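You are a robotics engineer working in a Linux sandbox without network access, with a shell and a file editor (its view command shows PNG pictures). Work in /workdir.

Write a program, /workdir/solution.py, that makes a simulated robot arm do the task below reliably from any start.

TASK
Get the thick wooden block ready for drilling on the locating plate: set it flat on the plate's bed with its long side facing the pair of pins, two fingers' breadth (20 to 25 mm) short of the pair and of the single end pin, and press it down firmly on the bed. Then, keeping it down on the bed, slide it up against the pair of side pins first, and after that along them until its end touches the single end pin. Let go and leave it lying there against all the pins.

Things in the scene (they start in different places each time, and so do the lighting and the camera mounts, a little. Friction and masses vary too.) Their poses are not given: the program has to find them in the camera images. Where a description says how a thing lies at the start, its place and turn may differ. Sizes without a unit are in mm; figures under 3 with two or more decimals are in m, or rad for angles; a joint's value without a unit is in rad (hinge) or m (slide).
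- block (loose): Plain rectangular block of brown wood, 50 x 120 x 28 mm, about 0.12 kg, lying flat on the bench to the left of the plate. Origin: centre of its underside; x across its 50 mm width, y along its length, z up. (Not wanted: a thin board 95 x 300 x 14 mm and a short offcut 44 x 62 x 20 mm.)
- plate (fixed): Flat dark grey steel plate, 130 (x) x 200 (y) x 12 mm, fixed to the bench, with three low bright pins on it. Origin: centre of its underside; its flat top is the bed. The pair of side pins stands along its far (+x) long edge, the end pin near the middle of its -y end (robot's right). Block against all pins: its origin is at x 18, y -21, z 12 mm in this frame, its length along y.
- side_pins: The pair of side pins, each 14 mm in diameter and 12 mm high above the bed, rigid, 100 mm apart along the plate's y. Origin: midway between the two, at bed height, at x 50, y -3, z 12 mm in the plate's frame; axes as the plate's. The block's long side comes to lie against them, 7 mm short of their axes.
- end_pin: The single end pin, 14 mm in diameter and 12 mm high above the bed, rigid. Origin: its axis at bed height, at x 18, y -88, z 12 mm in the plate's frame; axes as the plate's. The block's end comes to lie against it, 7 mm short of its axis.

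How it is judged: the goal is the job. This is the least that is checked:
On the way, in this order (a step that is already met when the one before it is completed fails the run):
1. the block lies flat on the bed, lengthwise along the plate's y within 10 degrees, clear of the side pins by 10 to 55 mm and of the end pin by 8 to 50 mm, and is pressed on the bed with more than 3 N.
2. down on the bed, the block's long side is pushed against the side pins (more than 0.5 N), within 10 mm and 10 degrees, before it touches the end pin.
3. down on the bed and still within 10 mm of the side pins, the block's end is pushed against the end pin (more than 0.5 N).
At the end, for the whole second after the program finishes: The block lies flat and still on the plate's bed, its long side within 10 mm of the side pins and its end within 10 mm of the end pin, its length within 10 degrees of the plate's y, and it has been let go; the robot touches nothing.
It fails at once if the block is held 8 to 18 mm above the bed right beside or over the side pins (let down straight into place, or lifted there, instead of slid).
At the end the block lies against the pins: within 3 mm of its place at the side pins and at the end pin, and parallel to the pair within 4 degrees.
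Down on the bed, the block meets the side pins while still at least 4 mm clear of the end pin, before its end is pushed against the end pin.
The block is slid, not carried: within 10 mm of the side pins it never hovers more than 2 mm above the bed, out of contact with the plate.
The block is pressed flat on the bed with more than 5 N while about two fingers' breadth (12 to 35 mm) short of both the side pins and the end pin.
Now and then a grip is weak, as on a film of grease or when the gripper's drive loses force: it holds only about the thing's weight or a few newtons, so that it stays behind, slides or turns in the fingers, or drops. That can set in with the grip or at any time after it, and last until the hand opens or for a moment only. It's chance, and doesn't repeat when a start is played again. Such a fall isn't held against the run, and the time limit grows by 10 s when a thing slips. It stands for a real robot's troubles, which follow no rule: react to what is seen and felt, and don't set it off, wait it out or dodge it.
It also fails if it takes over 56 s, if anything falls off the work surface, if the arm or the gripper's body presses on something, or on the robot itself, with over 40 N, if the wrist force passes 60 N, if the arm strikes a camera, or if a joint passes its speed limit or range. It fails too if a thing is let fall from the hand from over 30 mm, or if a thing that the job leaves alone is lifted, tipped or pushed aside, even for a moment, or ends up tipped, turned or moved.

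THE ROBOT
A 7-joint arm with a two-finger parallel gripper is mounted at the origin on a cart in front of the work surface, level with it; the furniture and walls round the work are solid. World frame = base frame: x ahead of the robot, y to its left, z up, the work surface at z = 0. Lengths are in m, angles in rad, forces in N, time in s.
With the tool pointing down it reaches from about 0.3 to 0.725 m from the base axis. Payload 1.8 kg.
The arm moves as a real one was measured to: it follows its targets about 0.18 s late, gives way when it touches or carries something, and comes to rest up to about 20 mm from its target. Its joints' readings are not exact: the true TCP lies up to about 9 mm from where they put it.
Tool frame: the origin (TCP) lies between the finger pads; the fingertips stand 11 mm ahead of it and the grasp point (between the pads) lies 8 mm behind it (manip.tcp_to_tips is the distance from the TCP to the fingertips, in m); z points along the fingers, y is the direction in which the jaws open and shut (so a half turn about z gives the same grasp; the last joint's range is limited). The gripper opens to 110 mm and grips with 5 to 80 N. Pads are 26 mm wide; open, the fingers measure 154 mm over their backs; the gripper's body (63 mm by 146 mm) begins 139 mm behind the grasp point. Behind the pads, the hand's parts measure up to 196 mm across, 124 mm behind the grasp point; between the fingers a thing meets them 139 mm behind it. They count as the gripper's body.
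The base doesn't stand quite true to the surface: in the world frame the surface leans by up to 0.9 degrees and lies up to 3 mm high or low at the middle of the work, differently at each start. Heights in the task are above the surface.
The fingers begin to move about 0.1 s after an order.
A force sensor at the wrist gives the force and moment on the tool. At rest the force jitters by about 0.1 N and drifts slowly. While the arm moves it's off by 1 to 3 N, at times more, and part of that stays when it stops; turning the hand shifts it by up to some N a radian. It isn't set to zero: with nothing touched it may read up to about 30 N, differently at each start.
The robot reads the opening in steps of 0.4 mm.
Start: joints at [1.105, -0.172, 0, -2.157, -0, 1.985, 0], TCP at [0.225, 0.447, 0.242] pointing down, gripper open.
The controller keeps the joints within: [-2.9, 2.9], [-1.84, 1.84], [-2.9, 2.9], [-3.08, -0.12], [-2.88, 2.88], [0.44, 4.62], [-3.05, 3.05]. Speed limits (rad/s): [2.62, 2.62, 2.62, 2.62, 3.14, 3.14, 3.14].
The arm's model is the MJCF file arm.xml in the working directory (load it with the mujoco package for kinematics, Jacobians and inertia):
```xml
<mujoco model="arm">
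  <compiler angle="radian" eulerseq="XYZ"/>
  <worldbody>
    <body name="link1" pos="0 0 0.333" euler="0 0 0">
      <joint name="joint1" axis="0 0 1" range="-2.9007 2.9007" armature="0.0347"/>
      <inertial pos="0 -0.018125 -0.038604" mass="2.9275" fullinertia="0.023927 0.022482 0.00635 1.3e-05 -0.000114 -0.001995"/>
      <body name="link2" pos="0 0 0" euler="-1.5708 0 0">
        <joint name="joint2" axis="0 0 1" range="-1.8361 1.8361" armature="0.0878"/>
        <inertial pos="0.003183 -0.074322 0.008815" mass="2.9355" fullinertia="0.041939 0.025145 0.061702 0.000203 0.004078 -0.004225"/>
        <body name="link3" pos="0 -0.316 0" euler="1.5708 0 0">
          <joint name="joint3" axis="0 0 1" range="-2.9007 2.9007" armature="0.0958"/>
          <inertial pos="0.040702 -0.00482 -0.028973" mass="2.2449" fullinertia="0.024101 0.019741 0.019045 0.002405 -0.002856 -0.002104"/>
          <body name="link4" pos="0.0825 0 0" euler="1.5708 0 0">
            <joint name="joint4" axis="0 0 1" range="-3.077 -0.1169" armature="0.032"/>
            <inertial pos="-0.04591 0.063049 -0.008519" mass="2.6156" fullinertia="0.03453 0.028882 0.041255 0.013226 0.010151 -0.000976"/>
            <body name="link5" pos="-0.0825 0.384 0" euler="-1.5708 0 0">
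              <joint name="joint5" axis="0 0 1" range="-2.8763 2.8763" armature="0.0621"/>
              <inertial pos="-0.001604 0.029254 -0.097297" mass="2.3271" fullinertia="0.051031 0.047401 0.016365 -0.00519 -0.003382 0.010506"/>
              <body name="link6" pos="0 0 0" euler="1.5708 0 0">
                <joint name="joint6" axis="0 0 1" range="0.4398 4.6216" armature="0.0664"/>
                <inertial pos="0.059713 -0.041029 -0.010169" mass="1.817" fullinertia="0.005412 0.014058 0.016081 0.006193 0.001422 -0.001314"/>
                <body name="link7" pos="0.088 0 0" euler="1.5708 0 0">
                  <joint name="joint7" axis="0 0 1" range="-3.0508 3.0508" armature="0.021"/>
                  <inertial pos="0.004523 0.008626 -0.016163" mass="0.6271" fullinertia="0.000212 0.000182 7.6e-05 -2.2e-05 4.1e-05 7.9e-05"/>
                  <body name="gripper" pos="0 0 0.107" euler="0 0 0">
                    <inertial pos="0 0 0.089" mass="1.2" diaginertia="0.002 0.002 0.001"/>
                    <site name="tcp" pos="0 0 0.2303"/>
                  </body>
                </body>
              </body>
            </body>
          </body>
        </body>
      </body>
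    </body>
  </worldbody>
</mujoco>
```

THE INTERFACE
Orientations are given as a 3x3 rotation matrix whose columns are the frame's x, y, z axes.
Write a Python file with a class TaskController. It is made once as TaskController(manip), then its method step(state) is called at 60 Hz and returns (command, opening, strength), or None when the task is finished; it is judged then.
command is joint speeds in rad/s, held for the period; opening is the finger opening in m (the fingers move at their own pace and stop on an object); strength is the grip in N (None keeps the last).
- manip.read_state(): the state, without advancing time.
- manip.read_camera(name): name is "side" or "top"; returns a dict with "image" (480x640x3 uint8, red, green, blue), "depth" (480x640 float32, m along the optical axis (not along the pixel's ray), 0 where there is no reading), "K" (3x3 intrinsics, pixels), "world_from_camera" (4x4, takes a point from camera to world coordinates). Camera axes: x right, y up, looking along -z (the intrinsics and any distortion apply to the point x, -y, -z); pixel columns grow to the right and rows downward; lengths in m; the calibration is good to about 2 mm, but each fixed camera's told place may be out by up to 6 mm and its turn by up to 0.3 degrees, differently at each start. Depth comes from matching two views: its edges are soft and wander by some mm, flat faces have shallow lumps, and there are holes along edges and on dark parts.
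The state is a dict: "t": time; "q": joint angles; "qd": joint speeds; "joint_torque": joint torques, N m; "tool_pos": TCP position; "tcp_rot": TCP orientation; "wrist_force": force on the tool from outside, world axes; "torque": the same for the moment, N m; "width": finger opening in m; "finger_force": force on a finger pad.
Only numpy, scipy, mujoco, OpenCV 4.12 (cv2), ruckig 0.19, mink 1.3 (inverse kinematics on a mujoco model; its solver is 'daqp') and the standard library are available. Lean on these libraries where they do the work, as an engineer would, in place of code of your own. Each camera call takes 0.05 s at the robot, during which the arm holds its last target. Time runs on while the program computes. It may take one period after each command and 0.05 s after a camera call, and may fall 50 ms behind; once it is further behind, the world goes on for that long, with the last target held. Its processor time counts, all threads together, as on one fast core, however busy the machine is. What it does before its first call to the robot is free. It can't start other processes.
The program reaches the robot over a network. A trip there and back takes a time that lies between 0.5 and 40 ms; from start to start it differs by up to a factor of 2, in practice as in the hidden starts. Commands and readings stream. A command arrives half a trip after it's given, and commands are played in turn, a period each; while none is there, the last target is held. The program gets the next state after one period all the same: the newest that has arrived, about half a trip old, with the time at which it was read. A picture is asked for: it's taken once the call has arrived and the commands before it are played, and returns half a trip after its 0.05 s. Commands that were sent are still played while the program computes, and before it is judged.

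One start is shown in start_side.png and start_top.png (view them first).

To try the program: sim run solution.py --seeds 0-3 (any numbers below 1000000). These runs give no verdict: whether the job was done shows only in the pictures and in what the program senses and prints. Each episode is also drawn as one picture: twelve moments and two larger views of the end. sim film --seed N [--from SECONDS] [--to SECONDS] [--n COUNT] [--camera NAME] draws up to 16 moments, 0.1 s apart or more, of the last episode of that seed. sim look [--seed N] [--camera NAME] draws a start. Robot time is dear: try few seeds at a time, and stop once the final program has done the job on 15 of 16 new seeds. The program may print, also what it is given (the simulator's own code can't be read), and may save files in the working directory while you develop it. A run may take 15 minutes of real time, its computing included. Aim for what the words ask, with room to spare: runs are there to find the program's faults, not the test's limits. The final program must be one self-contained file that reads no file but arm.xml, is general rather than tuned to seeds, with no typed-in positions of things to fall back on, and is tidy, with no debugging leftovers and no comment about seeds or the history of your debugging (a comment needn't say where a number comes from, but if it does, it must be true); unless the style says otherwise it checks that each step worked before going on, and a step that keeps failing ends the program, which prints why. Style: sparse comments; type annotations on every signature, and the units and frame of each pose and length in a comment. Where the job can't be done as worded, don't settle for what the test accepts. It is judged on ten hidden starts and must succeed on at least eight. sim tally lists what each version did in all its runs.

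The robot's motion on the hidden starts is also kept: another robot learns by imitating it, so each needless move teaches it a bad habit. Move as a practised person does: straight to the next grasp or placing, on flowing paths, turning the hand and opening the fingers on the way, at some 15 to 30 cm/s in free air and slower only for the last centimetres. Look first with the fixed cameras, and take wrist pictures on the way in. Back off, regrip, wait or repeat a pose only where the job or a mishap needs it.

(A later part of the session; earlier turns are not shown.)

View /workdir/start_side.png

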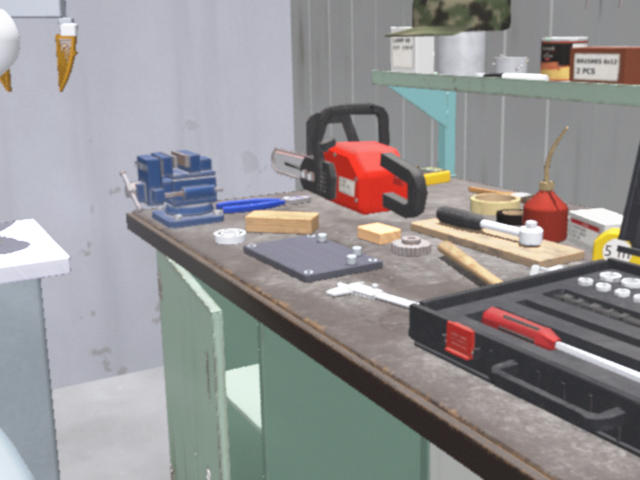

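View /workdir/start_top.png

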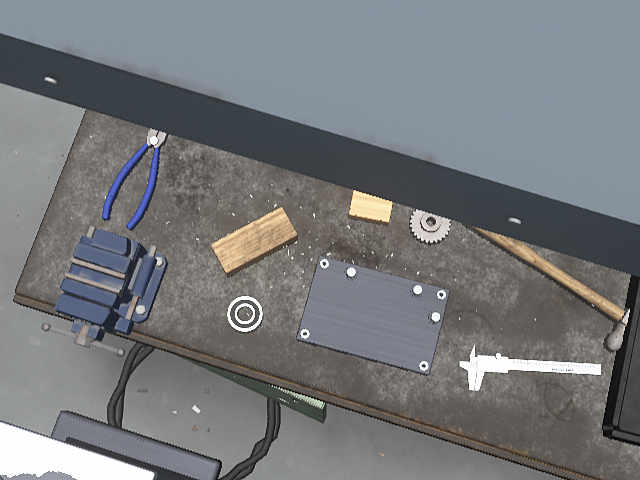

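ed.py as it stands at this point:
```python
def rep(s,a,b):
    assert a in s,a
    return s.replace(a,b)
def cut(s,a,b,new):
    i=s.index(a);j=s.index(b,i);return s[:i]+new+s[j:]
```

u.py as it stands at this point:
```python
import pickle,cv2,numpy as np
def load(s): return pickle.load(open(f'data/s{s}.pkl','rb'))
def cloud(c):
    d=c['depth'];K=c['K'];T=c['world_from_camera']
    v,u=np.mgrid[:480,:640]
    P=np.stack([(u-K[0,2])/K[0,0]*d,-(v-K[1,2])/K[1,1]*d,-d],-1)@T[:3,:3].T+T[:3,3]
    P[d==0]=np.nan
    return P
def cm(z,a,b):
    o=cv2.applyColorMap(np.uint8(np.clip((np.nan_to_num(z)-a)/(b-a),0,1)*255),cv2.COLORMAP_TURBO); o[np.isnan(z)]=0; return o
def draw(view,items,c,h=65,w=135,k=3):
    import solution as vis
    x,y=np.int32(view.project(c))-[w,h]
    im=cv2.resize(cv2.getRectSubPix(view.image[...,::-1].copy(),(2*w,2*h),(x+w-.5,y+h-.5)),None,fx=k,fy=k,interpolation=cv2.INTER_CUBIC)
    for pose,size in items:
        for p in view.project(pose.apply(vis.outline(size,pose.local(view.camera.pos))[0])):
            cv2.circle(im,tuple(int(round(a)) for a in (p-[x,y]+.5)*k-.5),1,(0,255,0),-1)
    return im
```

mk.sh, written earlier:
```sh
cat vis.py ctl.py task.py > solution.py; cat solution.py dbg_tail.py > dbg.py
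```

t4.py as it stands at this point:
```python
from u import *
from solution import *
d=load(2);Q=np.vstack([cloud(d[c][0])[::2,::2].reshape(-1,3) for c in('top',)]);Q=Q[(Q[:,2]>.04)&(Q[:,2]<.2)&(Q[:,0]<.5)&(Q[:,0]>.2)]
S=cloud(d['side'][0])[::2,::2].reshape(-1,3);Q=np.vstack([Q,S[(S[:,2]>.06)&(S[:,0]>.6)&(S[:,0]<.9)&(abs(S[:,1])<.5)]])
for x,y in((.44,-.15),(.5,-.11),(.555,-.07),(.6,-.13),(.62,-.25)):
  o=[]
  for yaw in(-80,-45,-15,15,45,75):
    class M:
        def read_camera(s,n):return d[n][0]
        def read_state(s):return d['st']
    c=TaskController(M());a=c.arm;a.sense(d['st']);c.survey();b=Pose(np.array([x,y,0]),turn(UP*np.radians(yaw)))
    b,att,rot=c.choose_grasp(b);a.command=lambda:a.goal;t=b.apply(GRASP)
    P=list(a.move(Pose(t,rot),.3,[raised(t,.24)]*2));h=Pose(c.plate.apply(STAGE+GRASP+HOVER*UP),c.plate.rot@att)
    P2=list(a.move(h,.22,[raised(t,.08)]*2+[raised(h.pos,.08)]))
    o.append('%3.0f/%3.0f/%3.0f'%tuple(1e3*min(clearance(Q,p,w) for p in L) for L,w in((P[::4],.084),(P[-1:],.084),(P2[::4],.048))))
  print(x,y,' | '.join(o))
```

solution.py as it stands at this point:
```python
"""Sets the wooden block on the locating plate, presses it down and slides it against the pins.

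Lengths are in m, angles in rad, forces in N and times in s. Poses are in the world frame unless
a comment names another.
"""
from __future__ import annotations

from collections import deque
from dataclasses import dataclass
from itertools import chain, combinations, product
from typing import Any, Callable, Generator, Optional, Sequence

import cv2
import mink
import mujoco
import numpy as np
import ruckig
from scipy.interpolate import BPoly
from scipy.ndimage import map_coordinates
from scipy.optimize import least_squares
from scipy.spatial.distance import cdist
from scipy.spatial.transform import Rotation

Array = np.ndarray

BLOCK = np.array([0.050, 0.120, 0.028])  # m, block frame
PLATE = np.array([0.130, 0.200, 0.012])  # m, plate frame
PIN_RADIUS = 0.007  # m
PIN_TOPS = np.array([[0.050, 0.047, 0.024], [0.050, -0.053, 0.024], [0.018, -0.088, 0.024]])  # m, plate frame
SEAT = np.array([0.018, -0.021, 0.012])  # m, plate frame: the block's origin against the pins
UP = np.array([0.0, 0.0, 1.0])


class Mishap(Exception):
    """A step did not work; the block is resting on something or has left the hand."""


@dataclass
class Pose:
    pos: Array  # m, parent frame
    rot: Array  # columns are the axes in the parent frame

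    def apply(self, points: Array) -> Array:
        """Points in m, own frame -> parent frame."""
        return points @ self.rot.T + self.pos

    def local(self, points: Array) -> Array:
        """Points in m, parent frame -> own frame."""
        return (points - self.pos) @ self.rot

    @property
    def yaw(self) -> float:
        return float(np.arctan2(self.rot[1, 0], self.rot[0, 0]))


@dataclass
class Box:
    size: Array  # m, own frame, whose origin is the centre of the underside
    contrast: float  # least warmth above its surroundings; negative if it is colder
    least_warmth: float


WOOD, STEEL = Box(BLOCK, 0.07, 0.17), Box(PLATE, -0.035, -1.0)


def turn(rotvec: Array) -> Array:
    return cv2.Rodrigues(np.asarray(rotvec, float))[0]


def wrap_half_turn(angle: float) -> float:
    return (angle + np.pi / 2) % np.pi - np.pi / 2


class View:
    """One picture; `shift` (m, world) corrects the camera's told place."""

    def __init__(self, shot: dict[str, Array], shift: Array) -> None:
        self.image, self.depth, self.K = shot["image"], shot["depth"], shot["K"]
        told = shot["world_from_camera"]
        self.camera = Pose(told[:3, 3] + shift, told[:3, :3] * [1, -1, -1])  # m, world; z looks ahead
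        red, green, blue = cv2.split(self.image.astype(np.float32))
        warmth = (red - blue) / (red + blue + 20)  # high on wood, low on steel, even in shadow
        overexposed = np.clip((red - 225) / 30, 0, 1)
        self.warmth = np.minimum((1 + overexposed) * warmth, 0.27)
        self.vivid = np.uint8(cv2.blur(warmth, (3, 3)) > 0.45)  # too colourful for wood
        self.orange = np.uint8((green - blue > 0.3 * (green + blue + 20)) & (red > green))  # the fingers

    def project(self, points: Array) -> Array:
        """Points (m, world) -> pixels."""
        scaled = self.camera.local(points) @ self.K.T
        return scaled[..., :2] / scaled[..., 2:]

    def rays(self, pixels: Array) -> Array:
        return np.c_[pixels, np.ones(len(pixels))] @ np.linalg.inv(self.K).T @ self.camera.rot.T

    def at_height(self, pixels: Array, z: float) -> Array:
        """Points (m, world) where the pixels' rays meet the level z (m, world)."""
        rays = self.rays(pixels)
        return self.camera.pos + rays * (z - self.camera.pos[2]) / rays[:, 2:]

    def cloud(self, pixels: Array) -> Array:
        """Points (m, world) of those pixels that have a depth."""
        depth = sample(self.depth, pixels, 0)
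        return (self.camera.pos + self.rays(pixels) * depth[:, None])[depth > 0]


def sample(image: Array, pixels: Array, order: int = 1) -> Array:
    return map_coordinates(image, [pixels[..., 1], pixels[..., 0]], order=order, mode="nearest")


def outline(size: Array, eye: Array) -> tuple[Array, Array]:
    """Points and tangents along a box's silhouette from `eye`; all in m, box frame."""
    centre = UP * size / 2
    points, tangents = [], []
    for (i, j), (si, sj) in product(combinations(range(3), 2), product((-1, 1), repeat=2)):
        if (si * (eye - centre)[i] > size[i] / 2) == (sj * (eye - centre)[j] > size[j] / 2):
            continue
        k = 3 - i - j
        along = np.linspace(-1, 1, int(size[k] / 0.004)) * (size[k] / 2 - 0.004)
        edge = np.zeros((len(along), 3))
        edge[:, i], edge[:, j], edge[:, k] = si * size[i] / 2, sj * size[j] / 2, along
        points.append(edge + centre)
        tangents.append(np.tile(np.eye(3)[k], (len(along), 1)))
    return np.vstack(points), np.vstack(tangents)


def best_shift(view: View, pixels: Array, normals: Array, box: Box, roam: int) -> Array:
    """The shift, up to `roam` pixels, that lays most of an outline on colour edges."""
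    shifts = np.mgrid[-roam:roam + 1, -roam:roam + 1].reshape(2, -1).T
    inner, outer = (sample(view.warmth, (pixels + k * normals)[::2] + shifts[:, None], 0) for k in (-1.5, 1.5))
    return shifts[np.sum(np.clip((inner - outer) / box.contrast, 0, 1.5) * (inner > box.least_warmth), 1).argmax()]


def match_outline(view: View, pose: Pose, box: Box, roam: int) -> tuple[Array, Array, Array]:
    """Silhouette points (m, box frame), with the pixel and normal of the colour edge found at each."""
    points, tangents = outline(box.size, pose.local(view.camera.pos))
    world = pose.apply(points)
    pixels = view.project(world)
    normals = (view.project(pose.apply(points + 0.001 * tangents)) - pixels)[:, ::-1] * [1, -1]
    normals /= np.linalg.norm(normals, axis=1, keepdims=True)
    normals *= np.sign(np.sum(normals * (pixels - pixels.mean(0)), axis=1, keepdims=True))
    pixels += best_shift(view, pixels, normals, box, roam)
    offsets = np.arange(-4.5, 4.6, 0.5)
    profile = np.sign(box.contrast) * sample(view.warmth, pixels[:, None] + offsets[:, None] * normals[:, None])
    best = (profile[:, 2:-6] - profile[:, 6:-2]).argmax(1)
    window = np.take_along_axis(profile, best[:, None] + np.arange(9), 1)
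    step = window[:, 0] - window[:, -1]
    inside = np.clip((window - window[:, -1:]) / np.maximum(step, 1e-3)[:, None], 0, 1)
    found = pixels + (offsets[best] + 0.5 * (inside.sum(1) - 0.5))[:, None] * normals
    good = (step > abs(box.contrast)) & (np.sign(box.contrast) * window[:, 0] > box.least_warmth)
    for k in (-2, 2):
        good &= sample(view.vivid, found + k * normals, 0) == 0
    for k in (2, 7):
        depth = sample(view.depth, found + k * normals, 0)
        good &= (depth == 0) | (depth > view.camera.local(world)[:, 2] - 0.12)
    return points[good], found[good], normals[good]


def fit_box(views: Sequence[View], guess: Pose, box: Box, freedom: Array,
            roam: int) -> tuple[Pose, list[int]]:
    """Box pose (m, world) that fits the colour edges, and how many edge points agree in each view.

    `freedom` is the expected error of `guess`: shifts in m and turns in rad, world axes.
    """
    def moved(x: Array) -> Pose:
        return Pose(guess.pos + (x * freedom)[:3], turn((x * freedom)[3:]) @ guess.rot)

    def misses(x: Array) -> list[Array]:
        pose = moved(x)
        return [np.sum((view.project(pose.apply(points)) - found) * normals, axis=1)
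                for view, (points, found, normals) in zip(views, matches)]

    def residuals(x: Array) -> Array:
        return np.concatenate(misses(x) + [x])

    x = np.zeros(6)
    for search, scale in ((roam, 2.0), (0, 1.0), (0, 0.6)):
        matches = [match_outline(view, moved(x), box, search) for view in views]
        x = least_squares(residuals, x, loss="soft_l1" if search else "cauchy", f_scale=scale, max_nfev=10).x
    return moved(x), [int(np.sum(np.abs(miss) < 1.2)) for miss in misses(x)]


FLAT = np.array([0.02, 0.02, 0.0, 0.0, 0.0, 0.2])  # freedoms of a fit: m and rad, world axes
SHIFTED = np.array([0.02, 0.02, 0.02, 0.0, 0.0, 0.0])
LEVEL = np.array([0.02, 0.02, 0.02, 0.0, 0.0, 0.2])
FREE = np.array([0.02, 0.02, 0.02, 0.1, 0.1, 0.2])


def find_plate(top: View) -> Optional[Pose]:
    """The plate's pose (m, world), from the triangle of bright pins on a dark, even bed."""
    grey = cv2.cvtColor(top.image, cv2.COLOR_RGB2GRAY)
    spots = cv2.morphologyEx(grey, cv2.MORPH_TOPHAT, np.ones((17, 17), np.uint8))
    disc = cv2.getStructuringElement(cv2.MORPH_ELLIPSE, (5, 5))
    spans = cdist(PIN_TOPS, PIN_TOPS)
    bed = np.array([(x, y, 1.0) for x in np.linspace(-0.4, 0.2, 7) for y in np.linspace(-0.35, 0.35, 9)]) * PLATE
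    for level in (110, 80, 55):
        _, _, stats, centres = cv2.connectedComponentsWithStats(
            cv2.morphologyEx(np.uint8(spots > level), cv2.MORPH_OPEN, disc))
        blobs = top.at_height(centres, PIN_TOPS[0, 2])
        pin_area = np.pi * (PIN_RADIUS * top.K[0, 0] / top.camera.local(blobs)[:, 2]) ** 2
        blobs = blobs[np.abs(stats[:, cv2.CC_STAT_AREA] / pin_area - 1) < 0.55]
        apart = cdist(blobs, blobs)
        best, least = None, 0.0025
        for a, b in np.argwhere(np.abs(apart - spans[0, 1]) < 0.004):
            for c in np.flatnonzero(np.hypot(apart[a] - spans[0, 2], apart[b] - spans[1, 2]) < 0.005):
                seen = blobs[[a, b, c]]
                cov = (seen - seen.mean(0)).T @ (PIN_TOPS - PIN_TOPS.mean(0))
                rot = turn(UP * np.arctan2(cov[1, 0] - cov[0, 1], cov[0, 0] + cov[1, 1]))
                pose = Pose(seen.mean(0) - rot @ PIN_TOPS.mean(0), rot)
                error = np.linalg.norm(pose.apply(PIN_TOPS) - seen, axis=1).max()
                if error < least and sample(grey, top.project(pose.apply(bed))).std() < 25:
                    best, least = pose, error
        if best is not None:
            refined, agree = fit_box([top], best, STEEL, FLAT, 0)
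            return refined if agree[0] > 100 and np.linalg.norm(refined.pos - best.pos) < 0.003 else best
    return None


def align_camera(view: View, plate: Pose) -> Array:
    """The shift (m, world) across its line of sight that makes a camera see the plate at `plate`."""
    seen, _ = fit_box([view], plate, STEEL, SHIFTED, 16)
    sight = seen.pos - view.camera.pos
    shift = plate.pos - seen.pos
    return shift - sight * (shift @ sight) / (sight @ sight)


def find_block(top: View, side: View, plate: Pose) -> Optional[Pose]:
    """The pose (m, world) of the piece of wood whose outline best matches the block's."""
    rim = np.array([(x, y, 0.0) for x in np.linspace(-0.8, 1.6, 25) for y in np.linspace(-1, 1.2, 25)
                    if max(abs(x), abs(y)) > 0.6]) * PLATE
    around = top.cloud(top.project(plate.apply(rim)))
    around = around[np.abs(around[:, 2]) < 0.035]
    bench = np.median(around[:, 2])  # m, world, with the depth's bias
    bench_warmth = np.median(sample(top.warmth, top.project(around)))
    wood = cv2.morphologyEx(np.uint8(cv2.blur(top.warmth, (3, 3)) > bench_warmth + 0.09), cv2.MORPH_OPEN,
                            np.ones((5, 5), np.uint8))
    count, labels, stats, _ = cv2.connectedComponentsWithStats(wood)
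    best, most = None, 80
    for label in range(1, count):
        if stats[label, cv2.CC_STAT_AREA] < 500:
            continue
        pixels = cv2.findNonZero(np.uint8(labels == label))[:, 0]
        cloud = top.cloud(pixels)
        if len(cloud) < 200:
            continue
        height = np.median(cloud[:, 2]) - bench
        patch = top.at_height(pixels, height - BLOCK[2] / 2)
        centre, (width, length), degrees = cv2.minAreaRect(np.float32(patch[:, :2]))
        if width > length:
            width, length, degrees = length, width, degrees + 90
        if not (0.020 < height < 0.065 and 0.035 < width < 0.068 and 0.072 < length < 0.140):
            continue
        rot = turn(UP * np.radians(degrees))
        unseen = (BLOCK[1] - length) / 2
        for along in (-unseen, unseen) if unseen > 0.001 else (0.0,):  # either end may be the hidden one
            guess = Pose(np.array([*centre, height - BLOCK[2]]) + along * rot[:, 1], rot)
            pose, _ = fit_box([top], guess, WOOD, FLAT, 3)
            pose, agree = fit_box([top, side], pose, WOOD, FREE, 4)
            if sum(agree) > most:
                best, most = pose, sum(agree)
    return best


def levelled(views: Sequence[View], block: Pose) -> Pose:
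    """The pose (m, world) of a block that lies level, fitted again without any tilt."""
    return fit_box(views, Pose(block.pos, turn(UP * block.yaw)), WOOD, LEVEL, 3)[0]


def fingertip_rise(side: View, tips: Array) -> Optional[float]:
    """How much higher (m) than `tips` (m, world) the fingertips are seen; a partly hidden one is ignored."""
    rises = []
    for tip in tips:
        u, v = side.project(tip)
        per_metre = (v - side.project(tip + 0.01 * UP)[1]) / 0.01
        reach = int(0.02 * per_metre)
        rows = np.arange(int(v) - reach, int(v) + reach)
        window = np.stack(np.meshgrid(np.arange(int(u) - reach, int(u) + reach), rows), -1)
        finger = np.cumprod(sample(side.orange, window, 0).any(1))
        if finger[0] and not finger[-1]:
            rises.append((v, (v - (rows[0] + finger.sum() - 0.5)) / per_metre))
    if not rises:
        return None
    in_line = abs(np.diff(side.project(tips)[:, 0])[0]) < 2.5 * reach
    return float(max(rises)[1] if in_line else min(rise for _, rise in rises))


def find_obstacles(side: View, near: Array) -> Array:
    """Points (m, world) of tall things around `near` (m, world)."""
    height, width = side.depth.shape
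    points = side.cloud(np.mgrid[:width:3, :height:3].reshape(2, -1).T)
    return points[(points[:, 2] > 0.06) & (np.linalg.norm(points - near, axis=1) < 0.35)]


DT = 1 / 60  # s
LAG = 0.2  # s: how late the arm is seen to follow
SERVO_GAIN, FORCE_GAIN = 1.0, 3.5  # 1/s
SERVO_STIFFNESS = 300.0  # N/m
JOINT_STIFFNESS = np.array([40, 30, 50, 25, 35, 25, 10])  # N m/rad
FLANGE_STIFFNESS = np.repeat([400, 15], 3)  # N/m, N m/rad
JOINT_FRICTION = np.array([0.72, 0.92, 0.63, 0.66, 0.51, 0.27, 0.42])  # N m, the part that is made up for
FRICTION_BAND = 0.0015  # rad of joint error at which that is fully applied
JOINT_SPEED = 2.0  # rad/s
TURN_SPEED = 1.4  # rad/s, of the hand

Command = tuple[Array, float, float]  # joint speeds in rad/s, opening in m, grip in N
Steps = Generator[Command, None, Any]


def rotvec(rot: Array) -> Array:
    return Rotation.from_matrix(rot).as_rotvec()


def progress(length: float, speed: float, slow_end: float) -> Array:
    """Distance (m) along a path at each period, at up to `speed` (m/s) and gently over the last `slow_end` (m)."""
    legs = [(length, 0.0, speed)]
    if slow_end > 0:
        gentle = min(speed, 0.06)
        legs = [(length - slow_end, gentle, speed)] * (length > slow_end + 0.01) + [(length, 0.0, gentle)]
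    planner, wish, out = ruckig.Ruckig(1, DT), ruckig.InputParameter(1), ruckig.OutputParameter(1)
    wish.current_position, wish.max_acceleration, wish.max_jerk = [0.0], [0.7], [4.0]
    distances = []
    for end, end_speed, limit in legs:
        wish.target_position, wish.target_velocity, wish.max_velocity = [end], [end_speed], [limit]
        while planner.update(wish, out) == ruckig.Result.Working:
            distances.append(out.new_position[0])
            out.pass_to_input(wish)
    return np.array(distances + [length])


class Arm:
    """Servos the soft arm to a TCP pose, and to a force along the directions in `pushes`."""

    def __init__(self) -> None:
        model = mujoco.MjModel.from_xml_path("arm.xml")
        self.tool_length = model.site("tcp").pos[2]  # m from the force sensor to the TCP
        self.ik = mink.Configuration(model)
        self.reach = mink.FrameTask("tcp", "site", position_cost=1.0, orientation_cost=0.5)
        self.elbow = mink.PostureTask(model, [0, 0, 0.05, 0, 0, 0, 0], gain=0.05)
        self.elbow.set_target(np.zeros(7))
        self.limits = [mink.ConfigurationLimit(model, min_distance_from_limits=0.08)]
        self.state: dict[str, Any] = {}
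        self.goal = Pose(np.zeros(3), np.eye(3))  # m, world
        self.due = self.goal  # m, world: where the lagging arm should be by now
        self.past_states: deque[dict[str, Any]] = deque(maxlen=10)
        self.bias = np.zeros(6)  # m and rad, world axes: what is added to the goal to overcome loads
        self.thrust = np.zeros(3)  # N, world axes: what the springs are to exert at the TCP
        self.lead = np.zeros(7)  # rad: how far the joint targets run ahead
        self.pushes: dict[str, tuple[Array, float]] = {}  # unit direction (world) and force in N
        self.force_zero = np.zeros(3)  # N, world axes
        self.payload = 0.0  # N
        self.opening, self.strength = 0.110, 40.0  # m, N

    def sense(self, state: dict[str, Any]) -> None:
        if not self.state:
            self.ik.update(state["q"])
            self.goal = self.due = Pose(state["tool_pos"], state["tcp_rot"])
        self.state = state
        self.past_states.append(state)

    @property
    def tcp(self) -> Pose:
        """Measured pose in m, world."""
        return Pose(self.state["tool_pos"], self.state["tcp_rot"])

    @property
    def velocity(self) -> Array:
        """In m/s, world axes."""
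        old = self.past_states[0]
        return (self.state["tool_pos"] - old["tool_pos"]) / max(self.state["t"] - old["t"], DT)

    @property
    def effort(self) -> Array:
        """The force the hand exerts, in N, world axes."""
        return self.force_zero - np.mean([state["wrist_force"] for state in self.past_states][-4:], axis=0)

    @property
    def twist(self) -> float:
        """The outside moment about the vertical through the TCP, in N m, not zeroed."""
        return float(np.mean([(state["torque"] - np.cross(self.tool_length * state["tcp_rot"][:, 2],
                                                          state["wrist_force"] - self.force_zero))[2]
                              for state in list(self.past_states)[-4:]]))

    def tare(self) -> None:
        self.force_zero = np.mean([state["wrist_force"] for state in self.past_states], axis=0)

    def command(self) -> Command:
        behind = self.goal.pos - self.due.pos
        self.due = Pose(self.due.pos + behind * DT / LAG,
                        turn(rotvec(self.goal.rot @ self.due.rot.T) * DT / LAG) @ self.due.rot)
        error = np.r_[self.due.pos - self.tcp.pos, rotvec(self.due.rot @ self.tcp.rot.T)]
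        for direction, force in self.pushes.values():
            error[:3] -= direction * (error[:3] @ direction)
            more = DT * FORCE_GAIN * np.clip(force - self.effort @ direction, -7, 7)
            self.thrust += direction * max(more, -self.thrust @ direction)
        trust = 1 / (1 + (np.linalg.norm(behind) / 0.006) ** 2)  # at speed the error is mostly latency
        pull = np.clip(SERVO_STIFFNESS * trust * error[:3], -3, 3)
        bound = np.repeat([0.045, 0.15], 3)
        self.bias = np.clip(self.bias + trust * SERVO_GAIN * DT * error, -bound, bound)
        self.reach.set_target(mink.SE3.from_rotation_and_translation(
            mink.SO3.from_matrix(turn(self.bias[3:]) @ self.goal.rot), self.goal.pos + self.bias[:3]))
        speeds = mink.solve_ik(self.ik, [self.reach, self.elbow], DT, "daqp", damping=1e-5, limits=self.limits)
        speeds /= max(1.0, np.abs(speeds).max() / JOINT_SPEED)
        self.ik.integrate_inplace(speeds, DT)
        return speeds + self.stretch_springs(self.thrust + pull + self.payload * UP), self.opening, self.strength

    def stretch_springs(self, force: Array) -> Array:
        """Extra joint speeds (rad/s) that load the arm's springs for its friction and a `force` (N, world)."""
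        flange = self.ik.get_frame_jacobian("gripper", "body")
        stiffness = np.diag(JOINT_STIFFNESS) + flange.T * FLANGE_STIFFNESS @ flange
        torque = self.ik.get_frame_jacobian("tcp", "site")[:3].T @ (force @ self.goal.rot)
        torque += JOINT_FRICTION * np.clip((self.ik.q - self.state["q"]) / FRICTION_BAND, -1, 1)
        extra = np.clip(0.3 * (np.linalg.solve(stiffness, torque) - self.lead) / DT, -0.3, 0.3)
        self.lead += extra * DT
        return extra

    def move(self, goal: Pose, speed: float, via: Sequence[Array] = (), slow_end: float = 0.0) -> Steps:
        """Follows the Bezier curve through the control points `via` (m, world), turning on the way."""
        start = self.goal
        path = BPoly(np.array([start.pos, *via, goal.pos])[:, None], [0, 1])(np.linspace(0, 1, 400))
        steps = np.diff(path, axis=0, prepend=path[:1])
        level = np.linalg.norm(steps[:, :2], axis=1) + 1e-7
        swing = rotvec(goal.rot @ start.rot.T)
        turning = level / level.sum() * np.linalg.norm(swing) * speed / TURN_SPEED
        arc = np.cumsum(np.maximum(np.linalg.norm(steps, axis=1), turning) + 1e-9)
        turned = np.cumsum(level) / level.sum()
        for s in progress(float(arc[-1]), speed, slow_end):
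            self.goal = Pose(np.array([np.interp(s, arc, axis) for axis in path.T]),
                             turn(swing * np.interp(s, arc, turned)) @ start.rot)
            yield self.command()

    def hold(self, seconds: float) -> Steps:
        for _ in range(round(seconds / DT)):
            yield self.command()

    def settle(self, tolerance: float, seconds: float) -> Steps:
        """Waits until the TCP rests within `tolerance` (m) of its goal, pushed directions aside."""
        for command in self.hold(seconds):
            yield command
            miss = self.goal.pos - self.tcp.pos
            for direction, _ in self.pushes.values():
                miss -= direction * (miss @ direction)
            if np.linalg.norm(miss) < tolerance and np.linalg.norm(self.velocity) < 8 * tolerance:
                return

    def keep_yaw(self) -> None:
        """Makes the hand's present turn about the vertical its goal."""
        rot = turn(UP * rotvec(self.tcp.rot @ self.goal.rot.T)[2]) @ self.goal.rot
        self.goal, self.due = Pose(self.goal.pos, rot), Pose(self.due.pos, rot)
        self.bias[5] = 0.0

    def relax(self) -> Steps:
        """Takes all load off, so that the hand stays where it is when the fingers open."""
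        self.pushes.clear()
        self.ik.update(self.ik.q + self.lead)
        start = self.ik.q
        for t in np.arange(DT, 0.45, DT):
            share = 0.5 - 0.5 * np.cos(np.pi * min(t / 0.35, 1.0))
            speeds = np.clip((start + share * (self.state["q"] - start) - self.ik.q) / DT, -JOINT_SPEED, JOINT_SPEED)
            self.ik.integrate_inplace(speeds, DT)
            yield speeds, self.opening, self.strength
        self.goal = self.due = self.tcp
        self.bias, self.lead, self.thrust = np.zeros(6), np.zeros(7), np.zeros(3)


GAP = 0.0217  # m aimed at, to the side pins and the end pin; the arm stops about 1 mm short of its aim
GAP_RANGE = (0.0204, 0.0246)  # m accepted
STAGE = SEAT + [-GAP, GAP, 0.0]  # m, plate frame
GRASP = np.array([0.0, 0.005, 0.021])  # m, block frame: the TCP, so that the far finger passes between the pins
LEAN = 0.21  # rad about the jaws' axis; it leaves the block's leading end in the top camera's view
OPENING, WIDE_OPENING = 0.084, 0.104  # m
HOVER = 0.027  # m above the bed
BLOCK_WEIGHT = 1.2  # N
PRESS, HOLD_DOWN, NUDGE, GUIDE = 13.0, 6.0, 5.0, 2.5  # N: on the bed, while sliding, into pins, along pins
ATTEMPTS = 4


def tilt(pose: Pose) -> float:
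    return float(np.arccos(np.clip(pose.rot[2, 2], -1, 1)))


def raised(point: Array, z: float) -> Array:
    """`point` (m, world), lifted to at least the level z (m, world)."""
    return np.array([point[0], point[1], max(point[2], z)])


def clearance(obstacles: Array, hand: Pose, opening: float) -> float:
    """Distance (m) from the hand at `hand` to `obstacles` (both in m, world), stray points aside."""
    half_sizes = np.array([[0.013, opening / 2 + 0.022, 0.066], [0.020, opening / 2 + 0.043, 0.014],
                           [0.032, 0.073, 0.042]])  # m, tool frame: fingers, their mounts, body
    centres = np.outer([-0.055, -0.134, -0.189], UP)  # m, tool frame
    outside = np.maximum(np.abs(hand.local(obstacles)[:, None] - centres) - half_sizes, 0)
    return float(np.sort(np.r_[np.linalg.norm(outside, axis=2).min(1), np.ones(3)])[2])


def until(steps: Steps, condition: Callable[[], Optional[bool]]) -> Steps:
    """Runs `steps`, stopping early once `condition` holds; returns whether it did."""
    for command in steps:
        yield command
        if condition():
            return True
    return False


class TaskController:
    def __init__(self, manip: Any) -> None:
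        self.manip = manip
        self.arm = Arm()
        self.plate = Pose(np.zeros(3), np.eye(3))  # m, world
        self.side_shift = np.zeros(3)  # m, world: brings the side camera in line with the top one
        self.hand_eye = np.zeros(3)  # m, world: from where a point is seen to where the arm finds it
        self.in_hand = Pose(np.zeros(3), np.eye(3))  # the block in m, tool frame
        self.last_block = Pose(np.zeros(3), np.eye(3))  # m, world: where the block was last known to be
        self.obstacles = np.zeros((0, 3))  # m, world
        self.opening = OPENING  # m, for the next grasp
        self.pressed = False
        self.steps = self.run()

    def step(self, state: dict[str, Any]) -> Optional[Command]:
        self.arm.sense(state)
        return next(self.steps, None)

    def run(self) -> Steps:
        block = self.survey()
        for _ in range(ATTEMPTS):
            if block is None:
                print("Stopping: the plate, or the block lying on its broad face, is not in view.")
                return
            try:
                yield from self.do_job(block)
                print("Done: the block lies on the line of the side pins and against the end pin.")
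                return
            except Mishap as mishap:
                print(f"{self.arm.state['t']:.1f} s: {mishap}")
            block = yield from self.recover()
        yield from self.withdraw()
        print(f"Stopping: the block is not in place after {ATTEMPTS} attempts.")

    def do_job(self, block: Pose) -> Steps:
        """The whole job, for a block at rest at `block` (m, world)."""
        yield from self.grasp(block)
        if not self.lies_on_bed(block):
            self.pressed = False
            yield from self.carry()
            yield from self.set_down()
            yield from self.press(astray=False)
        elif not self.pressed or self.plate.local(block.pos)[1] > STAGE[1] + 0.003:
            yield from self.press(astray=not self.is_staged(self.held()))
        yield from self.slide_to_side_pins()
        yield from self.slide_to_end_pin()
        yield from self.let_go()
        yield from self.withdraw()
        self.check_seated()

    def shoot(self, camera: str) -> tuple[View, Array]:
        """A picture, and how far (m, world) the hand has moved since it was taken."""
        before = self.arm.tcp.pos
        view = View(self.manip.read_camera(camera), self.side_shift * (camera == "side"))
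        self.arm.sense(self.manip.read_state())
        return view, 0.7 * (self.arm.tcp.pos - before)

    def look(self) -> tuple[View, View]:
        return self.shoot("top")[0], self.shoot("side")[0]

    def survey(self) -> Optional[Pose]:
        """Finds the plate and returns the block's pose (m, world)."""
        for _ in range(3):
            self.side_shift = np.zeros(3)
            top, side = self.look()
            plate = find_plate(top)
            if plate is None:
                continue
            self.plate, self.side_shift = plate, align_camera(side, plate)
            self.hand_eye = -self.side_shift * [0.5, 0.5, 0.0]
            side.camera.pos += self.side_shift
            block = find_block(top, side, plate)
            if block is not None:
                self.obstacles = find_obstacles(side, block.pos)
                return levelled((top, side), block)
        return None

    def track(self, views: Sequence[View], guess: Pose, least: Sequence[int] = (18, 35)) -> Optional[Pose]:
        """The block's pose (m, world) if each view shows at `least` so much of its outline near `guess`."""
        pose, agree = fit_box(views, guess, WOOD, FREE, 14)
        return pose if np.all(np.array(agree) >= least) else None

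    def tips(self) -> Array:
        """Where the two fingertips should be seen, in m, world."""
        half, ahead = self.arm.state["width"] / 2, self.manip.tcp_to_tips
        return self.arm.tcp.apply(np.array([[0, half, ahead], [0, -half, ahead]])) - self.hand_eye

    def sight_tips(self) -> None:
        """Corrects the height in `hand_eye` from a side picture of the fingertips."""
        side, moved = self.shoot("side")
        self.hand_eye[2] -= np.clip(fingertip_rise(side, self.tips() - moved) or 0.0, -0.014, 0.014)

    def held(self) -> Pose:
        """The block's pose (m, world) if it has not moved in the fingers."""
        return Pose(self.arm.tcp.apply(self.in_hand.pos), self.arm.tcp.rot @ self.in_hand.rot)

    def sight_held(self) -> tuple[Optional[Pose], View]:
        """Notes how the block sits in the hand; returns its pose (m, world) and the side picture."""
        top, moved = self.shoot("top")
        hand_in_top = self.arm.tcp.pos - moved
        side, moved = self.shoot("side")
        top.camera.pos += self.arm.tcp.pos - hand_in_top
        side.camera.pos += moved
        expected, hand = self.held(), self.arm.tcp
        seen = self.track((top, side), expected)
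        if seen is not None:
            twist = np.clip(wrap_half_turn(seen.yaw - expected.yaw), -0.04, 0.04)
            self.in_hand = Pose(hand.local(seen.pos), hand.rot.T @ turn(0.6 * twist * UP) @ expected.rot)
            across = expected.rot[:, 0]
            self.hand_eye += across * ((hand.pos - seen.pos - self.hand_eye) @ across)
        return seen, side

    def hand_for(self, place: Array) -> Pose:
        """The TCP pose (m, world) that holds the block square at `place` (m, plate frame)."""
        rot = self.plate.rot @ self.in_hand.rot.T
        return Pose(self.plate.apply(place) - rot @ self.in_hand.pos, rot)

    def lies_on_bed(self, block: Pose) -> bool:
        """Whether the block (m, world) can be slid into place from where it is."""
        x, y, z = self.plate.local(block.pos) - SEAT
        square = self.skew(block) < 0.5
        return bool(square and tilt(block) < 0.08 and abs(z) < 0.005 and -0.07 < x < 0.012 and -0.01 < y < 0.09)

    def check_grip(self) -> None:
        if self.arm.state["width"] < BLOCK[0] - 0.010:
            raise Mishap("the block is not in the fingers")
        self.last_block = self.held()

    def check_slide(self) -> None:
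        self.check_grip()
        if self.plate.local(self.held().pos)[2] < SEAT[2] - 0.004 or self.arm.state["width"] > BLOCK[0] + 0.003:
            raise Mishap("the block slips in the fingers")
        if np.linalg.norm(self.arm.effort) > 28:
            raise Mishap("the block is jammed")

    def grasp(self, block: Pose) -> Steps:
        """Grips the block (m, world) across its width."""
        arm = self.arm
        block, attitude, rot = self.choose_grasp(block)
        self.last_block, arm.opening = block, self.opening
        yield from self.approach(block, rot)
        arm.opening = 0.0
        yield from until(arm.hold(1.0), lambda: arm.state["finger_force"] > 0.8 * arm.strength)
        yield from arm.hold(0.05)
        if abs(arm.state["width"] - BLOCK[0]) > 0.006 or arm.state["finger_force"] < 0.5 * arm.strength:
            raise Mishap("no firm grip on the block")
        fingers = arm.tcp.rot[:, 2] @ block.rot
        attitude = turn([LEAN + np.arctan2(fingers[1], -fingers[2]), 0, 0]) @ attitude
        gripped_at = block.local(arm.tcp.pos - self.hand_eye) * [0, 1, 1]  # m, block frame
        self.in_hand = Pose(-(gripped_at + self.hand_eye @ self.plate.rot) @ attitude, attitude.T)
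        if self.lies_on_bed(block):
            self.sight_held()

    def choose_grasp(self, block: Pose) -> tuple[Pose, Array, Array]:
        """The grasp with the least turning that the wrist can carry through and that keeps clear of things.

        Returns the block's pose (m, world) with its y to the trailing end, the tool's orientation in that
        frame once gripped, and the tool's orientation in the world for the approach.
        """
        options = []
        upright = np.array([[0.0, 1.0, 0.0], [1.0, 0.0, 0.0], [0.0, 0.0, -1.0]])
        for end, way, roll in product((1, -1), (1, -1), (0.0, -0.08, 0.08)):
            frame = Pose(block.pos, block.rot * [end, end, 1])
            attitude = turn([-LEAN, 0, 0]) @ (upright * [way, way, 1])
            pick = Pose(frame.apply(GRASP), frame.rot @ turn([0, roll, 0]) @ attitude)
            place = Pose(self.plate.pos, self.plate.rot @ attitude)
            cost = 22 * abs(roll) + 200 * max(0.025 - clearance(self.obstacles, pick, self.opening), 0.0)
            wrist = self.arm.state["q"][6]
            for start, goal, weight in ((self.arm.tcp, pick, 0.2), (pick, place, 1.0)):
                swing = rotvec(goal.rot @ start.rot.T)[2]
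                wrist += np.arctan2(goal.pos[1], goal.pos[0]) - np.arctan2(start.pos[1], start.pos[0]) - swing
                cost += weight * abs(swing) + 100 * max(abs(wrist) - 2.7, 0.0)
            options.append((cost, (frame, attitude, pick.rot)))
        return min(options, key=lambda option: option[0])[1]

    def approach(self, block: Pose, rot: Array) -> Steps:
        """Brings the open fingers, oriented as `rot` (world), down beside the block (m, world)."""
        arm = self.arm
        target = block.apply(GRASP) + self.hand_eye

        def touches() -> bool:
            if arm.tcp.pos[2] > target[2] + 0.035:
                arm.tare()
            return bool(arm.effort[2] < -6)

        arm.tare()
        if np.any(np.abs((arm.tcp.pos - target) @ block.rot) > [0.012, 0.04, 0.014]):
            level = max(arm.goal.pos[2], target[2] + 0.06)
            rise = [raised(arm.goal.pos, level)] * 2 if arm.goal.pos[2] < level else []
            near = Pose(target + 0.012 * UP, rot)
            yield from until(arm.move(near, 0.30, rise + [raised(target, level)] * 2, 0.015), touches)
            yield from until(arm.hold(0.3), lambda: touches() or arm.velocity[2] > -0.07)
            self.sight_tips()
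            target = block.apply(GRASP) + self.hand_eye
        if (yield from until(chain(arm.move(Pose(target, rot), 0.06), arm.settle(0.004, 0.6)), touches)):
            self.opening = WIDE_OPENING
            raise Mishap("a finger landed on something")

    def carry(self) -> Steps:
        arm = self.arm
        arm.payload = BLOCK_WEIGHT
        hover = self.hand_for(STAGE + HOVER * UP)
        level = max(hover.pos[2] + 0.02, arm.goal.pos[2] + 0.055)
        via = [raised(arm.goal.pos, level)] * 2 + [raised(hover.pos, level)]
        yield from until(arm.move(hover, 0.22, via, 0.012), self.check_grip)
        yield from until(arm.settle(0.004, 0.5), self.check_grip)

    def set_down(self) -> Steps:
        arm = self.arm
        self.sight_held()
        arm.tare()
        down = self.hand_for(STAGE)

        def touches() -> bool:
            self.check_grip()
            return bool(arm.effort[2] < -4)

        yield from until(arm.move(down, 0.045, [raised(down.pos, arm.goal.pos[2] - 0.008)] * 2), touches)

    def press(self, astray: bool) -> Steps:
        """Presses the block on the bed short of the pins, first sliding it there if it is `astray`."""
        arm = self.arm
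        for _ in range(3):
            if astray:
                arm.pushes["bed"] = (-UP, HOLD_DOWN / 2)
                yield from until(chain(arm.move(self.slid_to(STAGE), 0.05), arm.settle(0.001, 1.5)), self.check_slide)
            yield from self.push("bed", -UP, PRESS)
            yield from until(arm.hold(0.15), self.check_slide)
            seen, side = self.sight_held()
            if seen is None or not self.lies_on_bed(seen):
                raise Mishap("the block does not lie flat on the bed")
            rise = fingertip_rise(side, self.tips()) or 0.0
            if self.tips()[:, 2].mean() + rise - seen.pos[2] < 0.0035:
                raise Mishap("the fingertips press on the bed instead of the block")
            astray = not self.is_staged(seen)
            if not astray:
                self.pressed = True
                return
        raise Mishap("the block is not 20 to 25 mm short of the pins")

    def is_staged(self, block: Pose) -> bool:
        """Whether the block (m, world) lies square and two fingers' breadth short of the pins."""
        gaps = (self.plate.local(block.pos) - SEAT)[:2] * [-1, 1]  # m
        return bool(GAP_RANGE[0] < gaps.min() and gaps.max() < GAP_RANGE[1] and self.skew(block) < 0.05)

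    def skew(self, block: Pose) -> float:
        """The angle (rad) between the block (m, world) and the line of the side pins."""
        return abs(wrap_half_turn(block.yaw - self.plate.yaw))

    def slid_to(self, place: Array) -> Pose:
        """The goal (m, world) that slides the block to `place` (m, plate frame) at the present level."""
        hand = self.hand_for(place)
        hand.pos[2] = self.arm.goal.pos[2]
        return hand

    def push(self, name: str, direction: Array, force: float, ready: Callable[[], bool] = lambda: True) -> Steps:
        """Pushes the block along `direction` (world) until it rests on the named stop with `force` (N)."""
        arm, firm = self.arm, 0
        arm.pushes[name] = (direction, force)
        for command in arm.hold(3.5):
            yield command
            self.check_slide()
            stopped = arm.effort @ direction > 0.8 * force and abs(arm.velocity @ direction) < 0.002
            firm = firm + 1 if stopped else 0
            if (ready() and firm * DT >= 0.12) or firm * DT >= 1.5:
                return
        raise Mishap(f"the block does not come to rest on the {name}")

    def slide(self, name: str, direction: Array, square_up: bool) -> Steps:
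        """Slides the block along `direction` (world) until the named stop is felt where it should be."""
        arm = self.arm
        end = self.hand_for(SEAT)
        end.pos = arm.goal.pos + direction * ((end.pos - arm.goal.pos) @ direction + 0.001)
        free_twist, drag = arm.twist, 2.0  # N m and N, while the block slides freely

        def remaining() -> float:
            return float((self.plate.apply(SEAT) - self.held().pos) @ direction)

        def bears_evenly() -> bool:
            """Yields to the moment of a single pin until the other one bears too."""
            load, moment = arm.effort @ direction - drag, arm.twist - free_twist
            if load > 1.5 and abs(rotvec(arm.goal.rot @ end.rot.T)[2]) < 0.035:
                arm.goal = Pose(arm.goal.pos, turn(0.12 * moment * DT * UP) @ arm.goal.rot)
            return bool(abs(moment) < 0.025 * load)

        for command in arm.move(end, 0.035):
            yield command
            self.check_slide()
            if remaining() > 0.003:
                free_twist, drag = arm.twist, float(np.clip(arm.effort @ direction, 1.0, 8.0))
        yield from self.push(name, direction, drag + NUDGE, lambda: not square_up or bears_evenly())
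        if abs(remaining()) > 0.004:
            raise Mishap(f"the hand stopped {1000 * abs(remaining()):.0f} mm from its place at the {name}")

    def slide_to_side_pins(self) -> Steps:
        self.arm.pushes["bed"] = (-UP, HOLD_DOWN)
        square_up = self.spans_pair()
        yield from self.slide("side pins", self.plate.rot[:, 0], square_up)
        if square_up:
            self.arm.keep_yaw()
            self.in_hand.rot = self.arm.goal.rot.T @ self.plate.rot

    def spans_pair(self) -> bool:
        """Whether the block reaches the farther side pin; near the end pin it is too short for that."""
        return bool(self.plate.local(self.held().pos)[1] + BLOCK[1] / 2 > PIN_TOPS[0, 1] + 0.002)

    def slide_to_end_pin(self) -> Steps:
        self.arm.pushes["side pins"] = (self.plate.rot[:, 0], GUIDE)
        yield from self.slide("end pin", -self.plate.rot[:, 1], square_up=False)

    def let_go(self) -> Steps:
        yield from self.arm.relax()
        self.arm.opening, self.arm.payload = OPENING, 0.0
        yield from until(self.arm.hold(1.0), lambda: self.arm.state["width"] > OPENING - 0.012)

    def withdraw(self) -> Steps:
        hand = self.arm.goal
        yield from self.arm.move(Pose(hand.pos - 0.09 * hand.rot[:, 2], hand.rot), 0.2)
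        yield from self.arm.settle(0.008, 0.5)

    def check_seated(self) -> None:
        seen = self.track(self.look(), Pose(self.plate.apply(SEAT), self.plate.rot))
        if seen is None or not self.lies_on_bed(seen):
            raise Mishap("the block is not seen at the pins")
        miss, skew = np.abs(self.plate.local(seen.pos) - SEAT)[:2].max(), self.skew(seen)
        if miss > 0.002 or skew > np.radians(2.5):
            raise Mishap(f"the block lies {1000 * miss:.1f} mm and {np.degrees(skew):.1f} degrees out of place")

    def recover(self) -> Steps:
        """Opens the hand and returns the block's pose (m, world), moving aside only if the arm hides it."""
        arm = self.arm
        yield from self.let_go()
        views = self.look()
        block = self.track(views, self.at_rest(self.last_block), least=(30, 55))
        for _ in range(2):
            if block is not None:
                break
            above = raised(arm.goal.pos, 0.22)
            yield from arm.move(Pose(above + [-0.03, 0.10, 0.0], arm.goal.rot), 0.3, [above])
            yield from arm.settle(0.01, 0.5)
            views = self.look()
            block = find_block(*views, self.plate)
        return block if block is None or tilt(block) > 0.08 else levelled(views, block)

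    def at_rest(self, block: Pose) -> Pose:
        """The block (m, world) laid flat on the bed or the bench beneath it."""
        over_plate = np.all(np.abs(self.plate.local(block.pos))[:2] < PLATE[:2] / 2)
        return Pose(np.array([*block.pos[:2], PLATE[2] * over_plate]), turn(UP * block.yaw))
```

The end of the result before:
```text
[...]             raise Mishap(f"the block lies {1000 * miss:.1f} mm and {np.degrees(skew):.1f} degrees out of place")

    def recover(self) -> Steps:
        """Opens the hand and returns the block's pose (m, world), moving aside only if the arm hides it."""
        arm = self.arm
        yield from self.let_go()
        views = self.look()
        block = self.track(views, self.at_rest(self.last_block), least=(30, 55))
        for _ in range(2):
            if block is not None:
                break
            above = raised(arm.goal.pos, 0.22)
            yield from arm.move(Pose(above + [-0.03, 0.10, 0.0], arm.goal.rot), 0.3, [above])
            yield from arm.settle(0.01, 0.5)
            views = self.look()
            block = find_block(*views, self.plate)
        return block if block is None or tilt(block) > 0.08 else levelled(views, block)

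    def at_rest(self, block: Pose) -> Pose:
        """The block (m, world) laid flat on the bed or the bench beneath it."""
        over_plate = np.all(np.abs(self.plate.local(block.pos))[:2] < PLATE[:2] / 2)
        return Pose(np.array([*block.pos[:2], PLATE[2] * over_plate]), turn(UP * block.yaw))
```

```bash
cd /workdir; python - <<'E'
from ed import *
s=open('solution.py').read()
s=cut(s,"def find_obstacles","\n\nDT =",'''def find_obstacles(view: View, near: Array) -> Array:
    """Points (m, world) of tall things around `near` (m, world), without the smear along depth edges."""
    smooth = cv2.morphologyEx(view.depth, cv2.MORPH_GRADIENT, np.ones((3, 3), np.uint8)) < 0.04
    points = view.cloud(3 * np.argwhere(smooth[::3, ::3])[:, ::-1])
    return points[(points[:, 2] > 0.08) & (np.linalg.norm(points - near, axis=1) < 0.35)]
''')
s=rep(s,"find_obstacles(side, block.pos)","np.vstack([find_obstacles(view, block.pos) for view in (top, side)])")
s=rep(s,"(0.0, -0.08, 0.08)","(0.0, -0.1, 0.1)").replace("22 * abs(roll)","17 * abs(roll)")
s=rep(s,"BLOCK[0]) > 0.006","BLOCK[0]) > 0.008")
s=rep(s,'''                print("Done: the block lies on the line of the side pins and against the end pin.")\n''','')
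s=rep(s,'''degrees out of place")
''','''degrees out of place")
        print(f"Done: the block lies within {1000 * miss:.1f} mm and {np.degrees(skew):.1f} degrees of its place.")
''')
s=rep(s,"                self.pressed = True\n",'''                side_gap, end_gap = 1000 * self.gaps(seen)  # mm
                print(f"Pressed with {-arm.effort[2]:.0f} N, {side_gap:.1f} and {end_gap:.1f} mm short of the pins.")
                self.pressed = True
''')
s=rep(s,"(self.plate.local(block.pos) - SEAT)[:2] * [-1, 1]  # m","self.gaps(block)")
s=rep(s,"    def is_staged",'''    def gaps(self, block: Pose) -> Array:
        """From the block (m, world) to the side pins and to the end pin, in m."""
        return (self.plate.local(block.pos) - SEAT)[:2] * [-1, 1]

    def is_staged''')
s=rep(s,"# freedoms of a fit: m and rad, world axes","# this and the next three: freedoms of a fit, m and rad, world")
s=rep(s,"  # this and the next three: freedoms of a fit, m and rad, world","").replace("FLAT = np","# Freedoms of a fit: shifts in m and turns in rad, world axes.\nFLAT = np")
s=rep(s,"a comment names another.\n","a comment names another.\n\nAgainst the end pin the block is too short to reach the left side pin, so it is squared on the pair\nbeforehand and the hand keeps that direction over the last millimetres.\n")
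open('solution.py','w').write(s)
E
sh mk.sh; sed -i 's/c.survey();b=/c.survey();c.obstacles=np.vstack([find_obstacles(v,np.array([x,y,0])) for v in c.look()]);b=/' t4.py; python t4.py
python - <<'E'
from u import *
import dbg
for k in range(8):
    d=load(k)
    class M:
        tcp_to_tips=.011
        def read_camera(s,n):return d[n][0]
        def read_state(s):return d['st']
    c=dbg.TaskController(M());c.arm.sense(d['st']);c.choose_grasp(c.survey())
E
sed 's/(0.0, -0.1, 0.1)/(-0.1, 0.1)/' dbg.py > flt.py; sim run flt.py --seeds 37; sim run dbg.py --seeds 31;  sim run dbg.py --seeds 28
```

```text
0.44 -0.15  17/ 17/ 35 |  28/ 33/ 45 |  26/ 26/ 27 |  42/ 42/ 42 |  30/ 30/ 32 |  21/ 24/ 37
0.5 -0.11  26/ 31/ 30 |   5/  5/ 23 |   8/  8/ 20 |  25/ 25/ 25 |  42/ 42/ 42 |  31/ 31/ 31
0.555 -0.07  41/ 41/ 41 |  20/ 20/ 20 |  20/ 20/ 37 |  24/ 24/ 39 |  52/ 52/ 52 |  65/ 65/ 65
0.6 -0.13  54/ 65/ 62 |  21/ 29/ 39 |  12/ 14/ 18 |  14/ 16/ 24 |  16/ 16/ 30 |  41/ 47/ 51
0.62 -0.25  33/ 33/ 35 |  21/ 21/ 29 |  19/ 19/ 29 |  15/ 15/ 29 |  19/ 20/ 37 |  30/ 40/ 47
block [ 592.1 -147.8    1.3] yaw 83 tilt 0 roll 0.00 clr 75
block [ 557.8 -205.4   -1.7] yaw -41 tilt 0 roll 0.00 clr 68
block [ 581.3 -119.6    3.7] yaw 25 tilt 0 roll 0.00 clr 22
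block [ 567.5 -211.4    1.2] yaw -21 tilt 0 roll 0.00 clr 59
block [ 567.1 -162.3   -0.3] yaw 76 tilt 0 roll 0.00 clr 88
block [ 532.0 -178.7    6.4] yaw -37 tilt 0 roll 0.00 clr 72
block [ 567.5 -194.2   -0.8] yaw 35 tilt 0 roll 0.00 clr 65
block [ 555.8 -136.3    4.3] yaw 12 tilt 0 roll 0.00 clr 50
seed 37: ran (21.95 s, 0.15 s of it while the program computed)
  peaks (forces smoothed over 0.04 s; joint_speed as a share of its limit): {'wrist_N': 16.24, 'joint_speed': 0.37}
  printed:
    block [ 594.4 -136.9   -4.4] yaw -19 tilt 0 roll 0.10 clr 26
    3.9 hand_eye [-2.4  1.2  0.1] moved -1.3
    4.5 s: a finger landed on something
    5.1 recover/let_go: guess [ 93.2 230.3 -12.0] [  0.0   0.0 -23.8] seen [ 93.4 230.3 -17.3] [ -1.8  -0.7 -23.7] [73, 94] tips over bed -8.5
    block [ 594.4 -136.5   -4.6] yaw -19 tilt 0 roll 0.10 clr 18
    7.7 carry: guess [-24.0  23.7  24.0] [-0.0  0.3 -0.1] seen [-23.0  23.7  24.7] [-0.7  5.2  0.2] [48, 77] tips over bed 31.4
    9.5 press: guess [-21.2  22.9   0.2] [ 0.2 -0.0  0.0] seen [-20.7  22.5   0.4] [-1.4  4.7  0.1] [49, 78] tips over bed 6.7
    9.5 s: the block does not lie flat on the bed
    10.3 recover/let_go: guess [-21.1  22.9  -0.0] [0.0 0.0 0.0] seen [-20.8  22.7  -1.3] [-1.6  0.7  1.4] [55, 69] tips over bed 7.1
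    block [ 497.8 -352.5   11.5] yaw 7 tilt 0 roll 0.10 clr 155
    10.7 s: a finger landed on something
    11.2 recover/let_go: guess [-21.0  23.5  -0.0] [0.0 0.0 2.3] seen [-20.5  22.7  -1.3] [-1.5  1.2  0.8] [54, 79] tips over bed 7.6
    block [ 498.1 -352.6   11.4] yaw 7 tilt 0 roll -0.10 clr 128
    12.7 grasp/hold: guess [-22.3  23.6  -1.0] [-0.0  5.8  1.6] seen [-20.0  22.8  -1.1] [-1.5  1.7 -0.3] [48, 75] tips over bed 6.2
    15.5 press: guess [-23.5  21.4   0.4] [-0.0  0.2 -0.0] seen [-23.8  20.9   0.8] [-1.4 -3.4 -0.9] [48, 76] tips over bed 7.5
    Pressed with 13 N, 23.8 and 20.9 mm short of the pins.
    20.6 withdraw/settle: guess [ 0.0 -0.0  0.0] [0.0 0.0 0.0] seen [ 0.0 -0.3 -0.8] [-1.6  1.4 -1.3] [60, 84] tips over bed 98.4
    Done: the block lies within 0.3 mm and 1.3 degrees of its place.
    data/r_501_354.pkl
seed 37 drawn, picture: /workdir/pics/film_59_37.png
1 run
seed 31: ran (15.07 s, 0.13 s of it while the program computed)
  peaks (forces smoothed over 0.04 s; joint_speed as a share of its limit): {'wrist_N': 12.01, 'joint_speed': 0.27}
  printed:
    block [ 498.5 -129.3    2.9] yaw -33 tilt 0 roll 0.00 clr 31
    3.7 hand_eye [-4.4  1.8  1.0] moved -1.3
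    6.8 carry: guess [-24.4  23.1  25.3] [-0.1  0.2 -0.2] seen [-22.4  25.4  22.4] [ 0.2 -0.4 -0.2] [47, 71] tips over bed 31.5
    8.7 press: guess [-21.6  23.1  -0.9] [ 0.2  0.0 -0.0] seen [-21.3  22.6  -0.4] [-0.9 -0.3  0.3] [49, 77] tips over bed 8.9
    Pressed with 13 N, 21.3 and 22.6 mm short of the pins.
    13.7 withdraw/settle: guess [-0.0 -0.0  0.0] [0.0 0.0 0.0] seen [-0.2 -0.2  0.2] [-0.3 -0.6 -0.4] [63, 78] tips over bed 98.8
    Done: the block lies within 0.2 mm and 0.4 degrees of its place.
    data/r_505_383.pkl
seed 31 drawn, picture: /workdir/pics/film_60_31.png
1 run
seed 28: ran (14.77 s, 0.12 s of it while the program computed)
  peaks (forces smoothed over 0.04 s; joint_speed as a share of its limit): {'wrist_N': 12.74, 'joint_speed': 0.35}
  printed:
    block [ 620.7 -249.9    0.6] yaw 45 tilt 0 roll 0.00 clr 30
    4.2 hand_eye [ 0.1 -0.5  7.0] moved -1.3
    6.8 carry: guess [-21.7  22.9  26.8] [ 0.2 -0.0  0.1] seen [-26.4  21.8  29.0] [-0.6  0.9 -2.6] [51, 63] tips over bed 38.6
    8.8 press: guess [-22.1  22.5  -0.4] [0.1 0.1 0.1] seen [-22.0  22.8  -0.5] [-0.6  0.8 -0.9] [51, 73] tips over bed 9.8
    Pressed with 14 N, 22.0 and 22.8 mm short of the pins.
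    13.4 withdraw/settle: guess [0.0 0.0 0.0] [0.0 0.0 0.0] seen [ 0.2  0.1 -0.4] [-0.6  0.3 -1.1] [68, 94] tips over bed 100.2
    Done: the block lies within 0.2 mm and 1.1 degrees of its place.
    data/r_433_297.pkl
seed 28 drawn, picture: /workdir/pics/film_61_28.png
1 run
```

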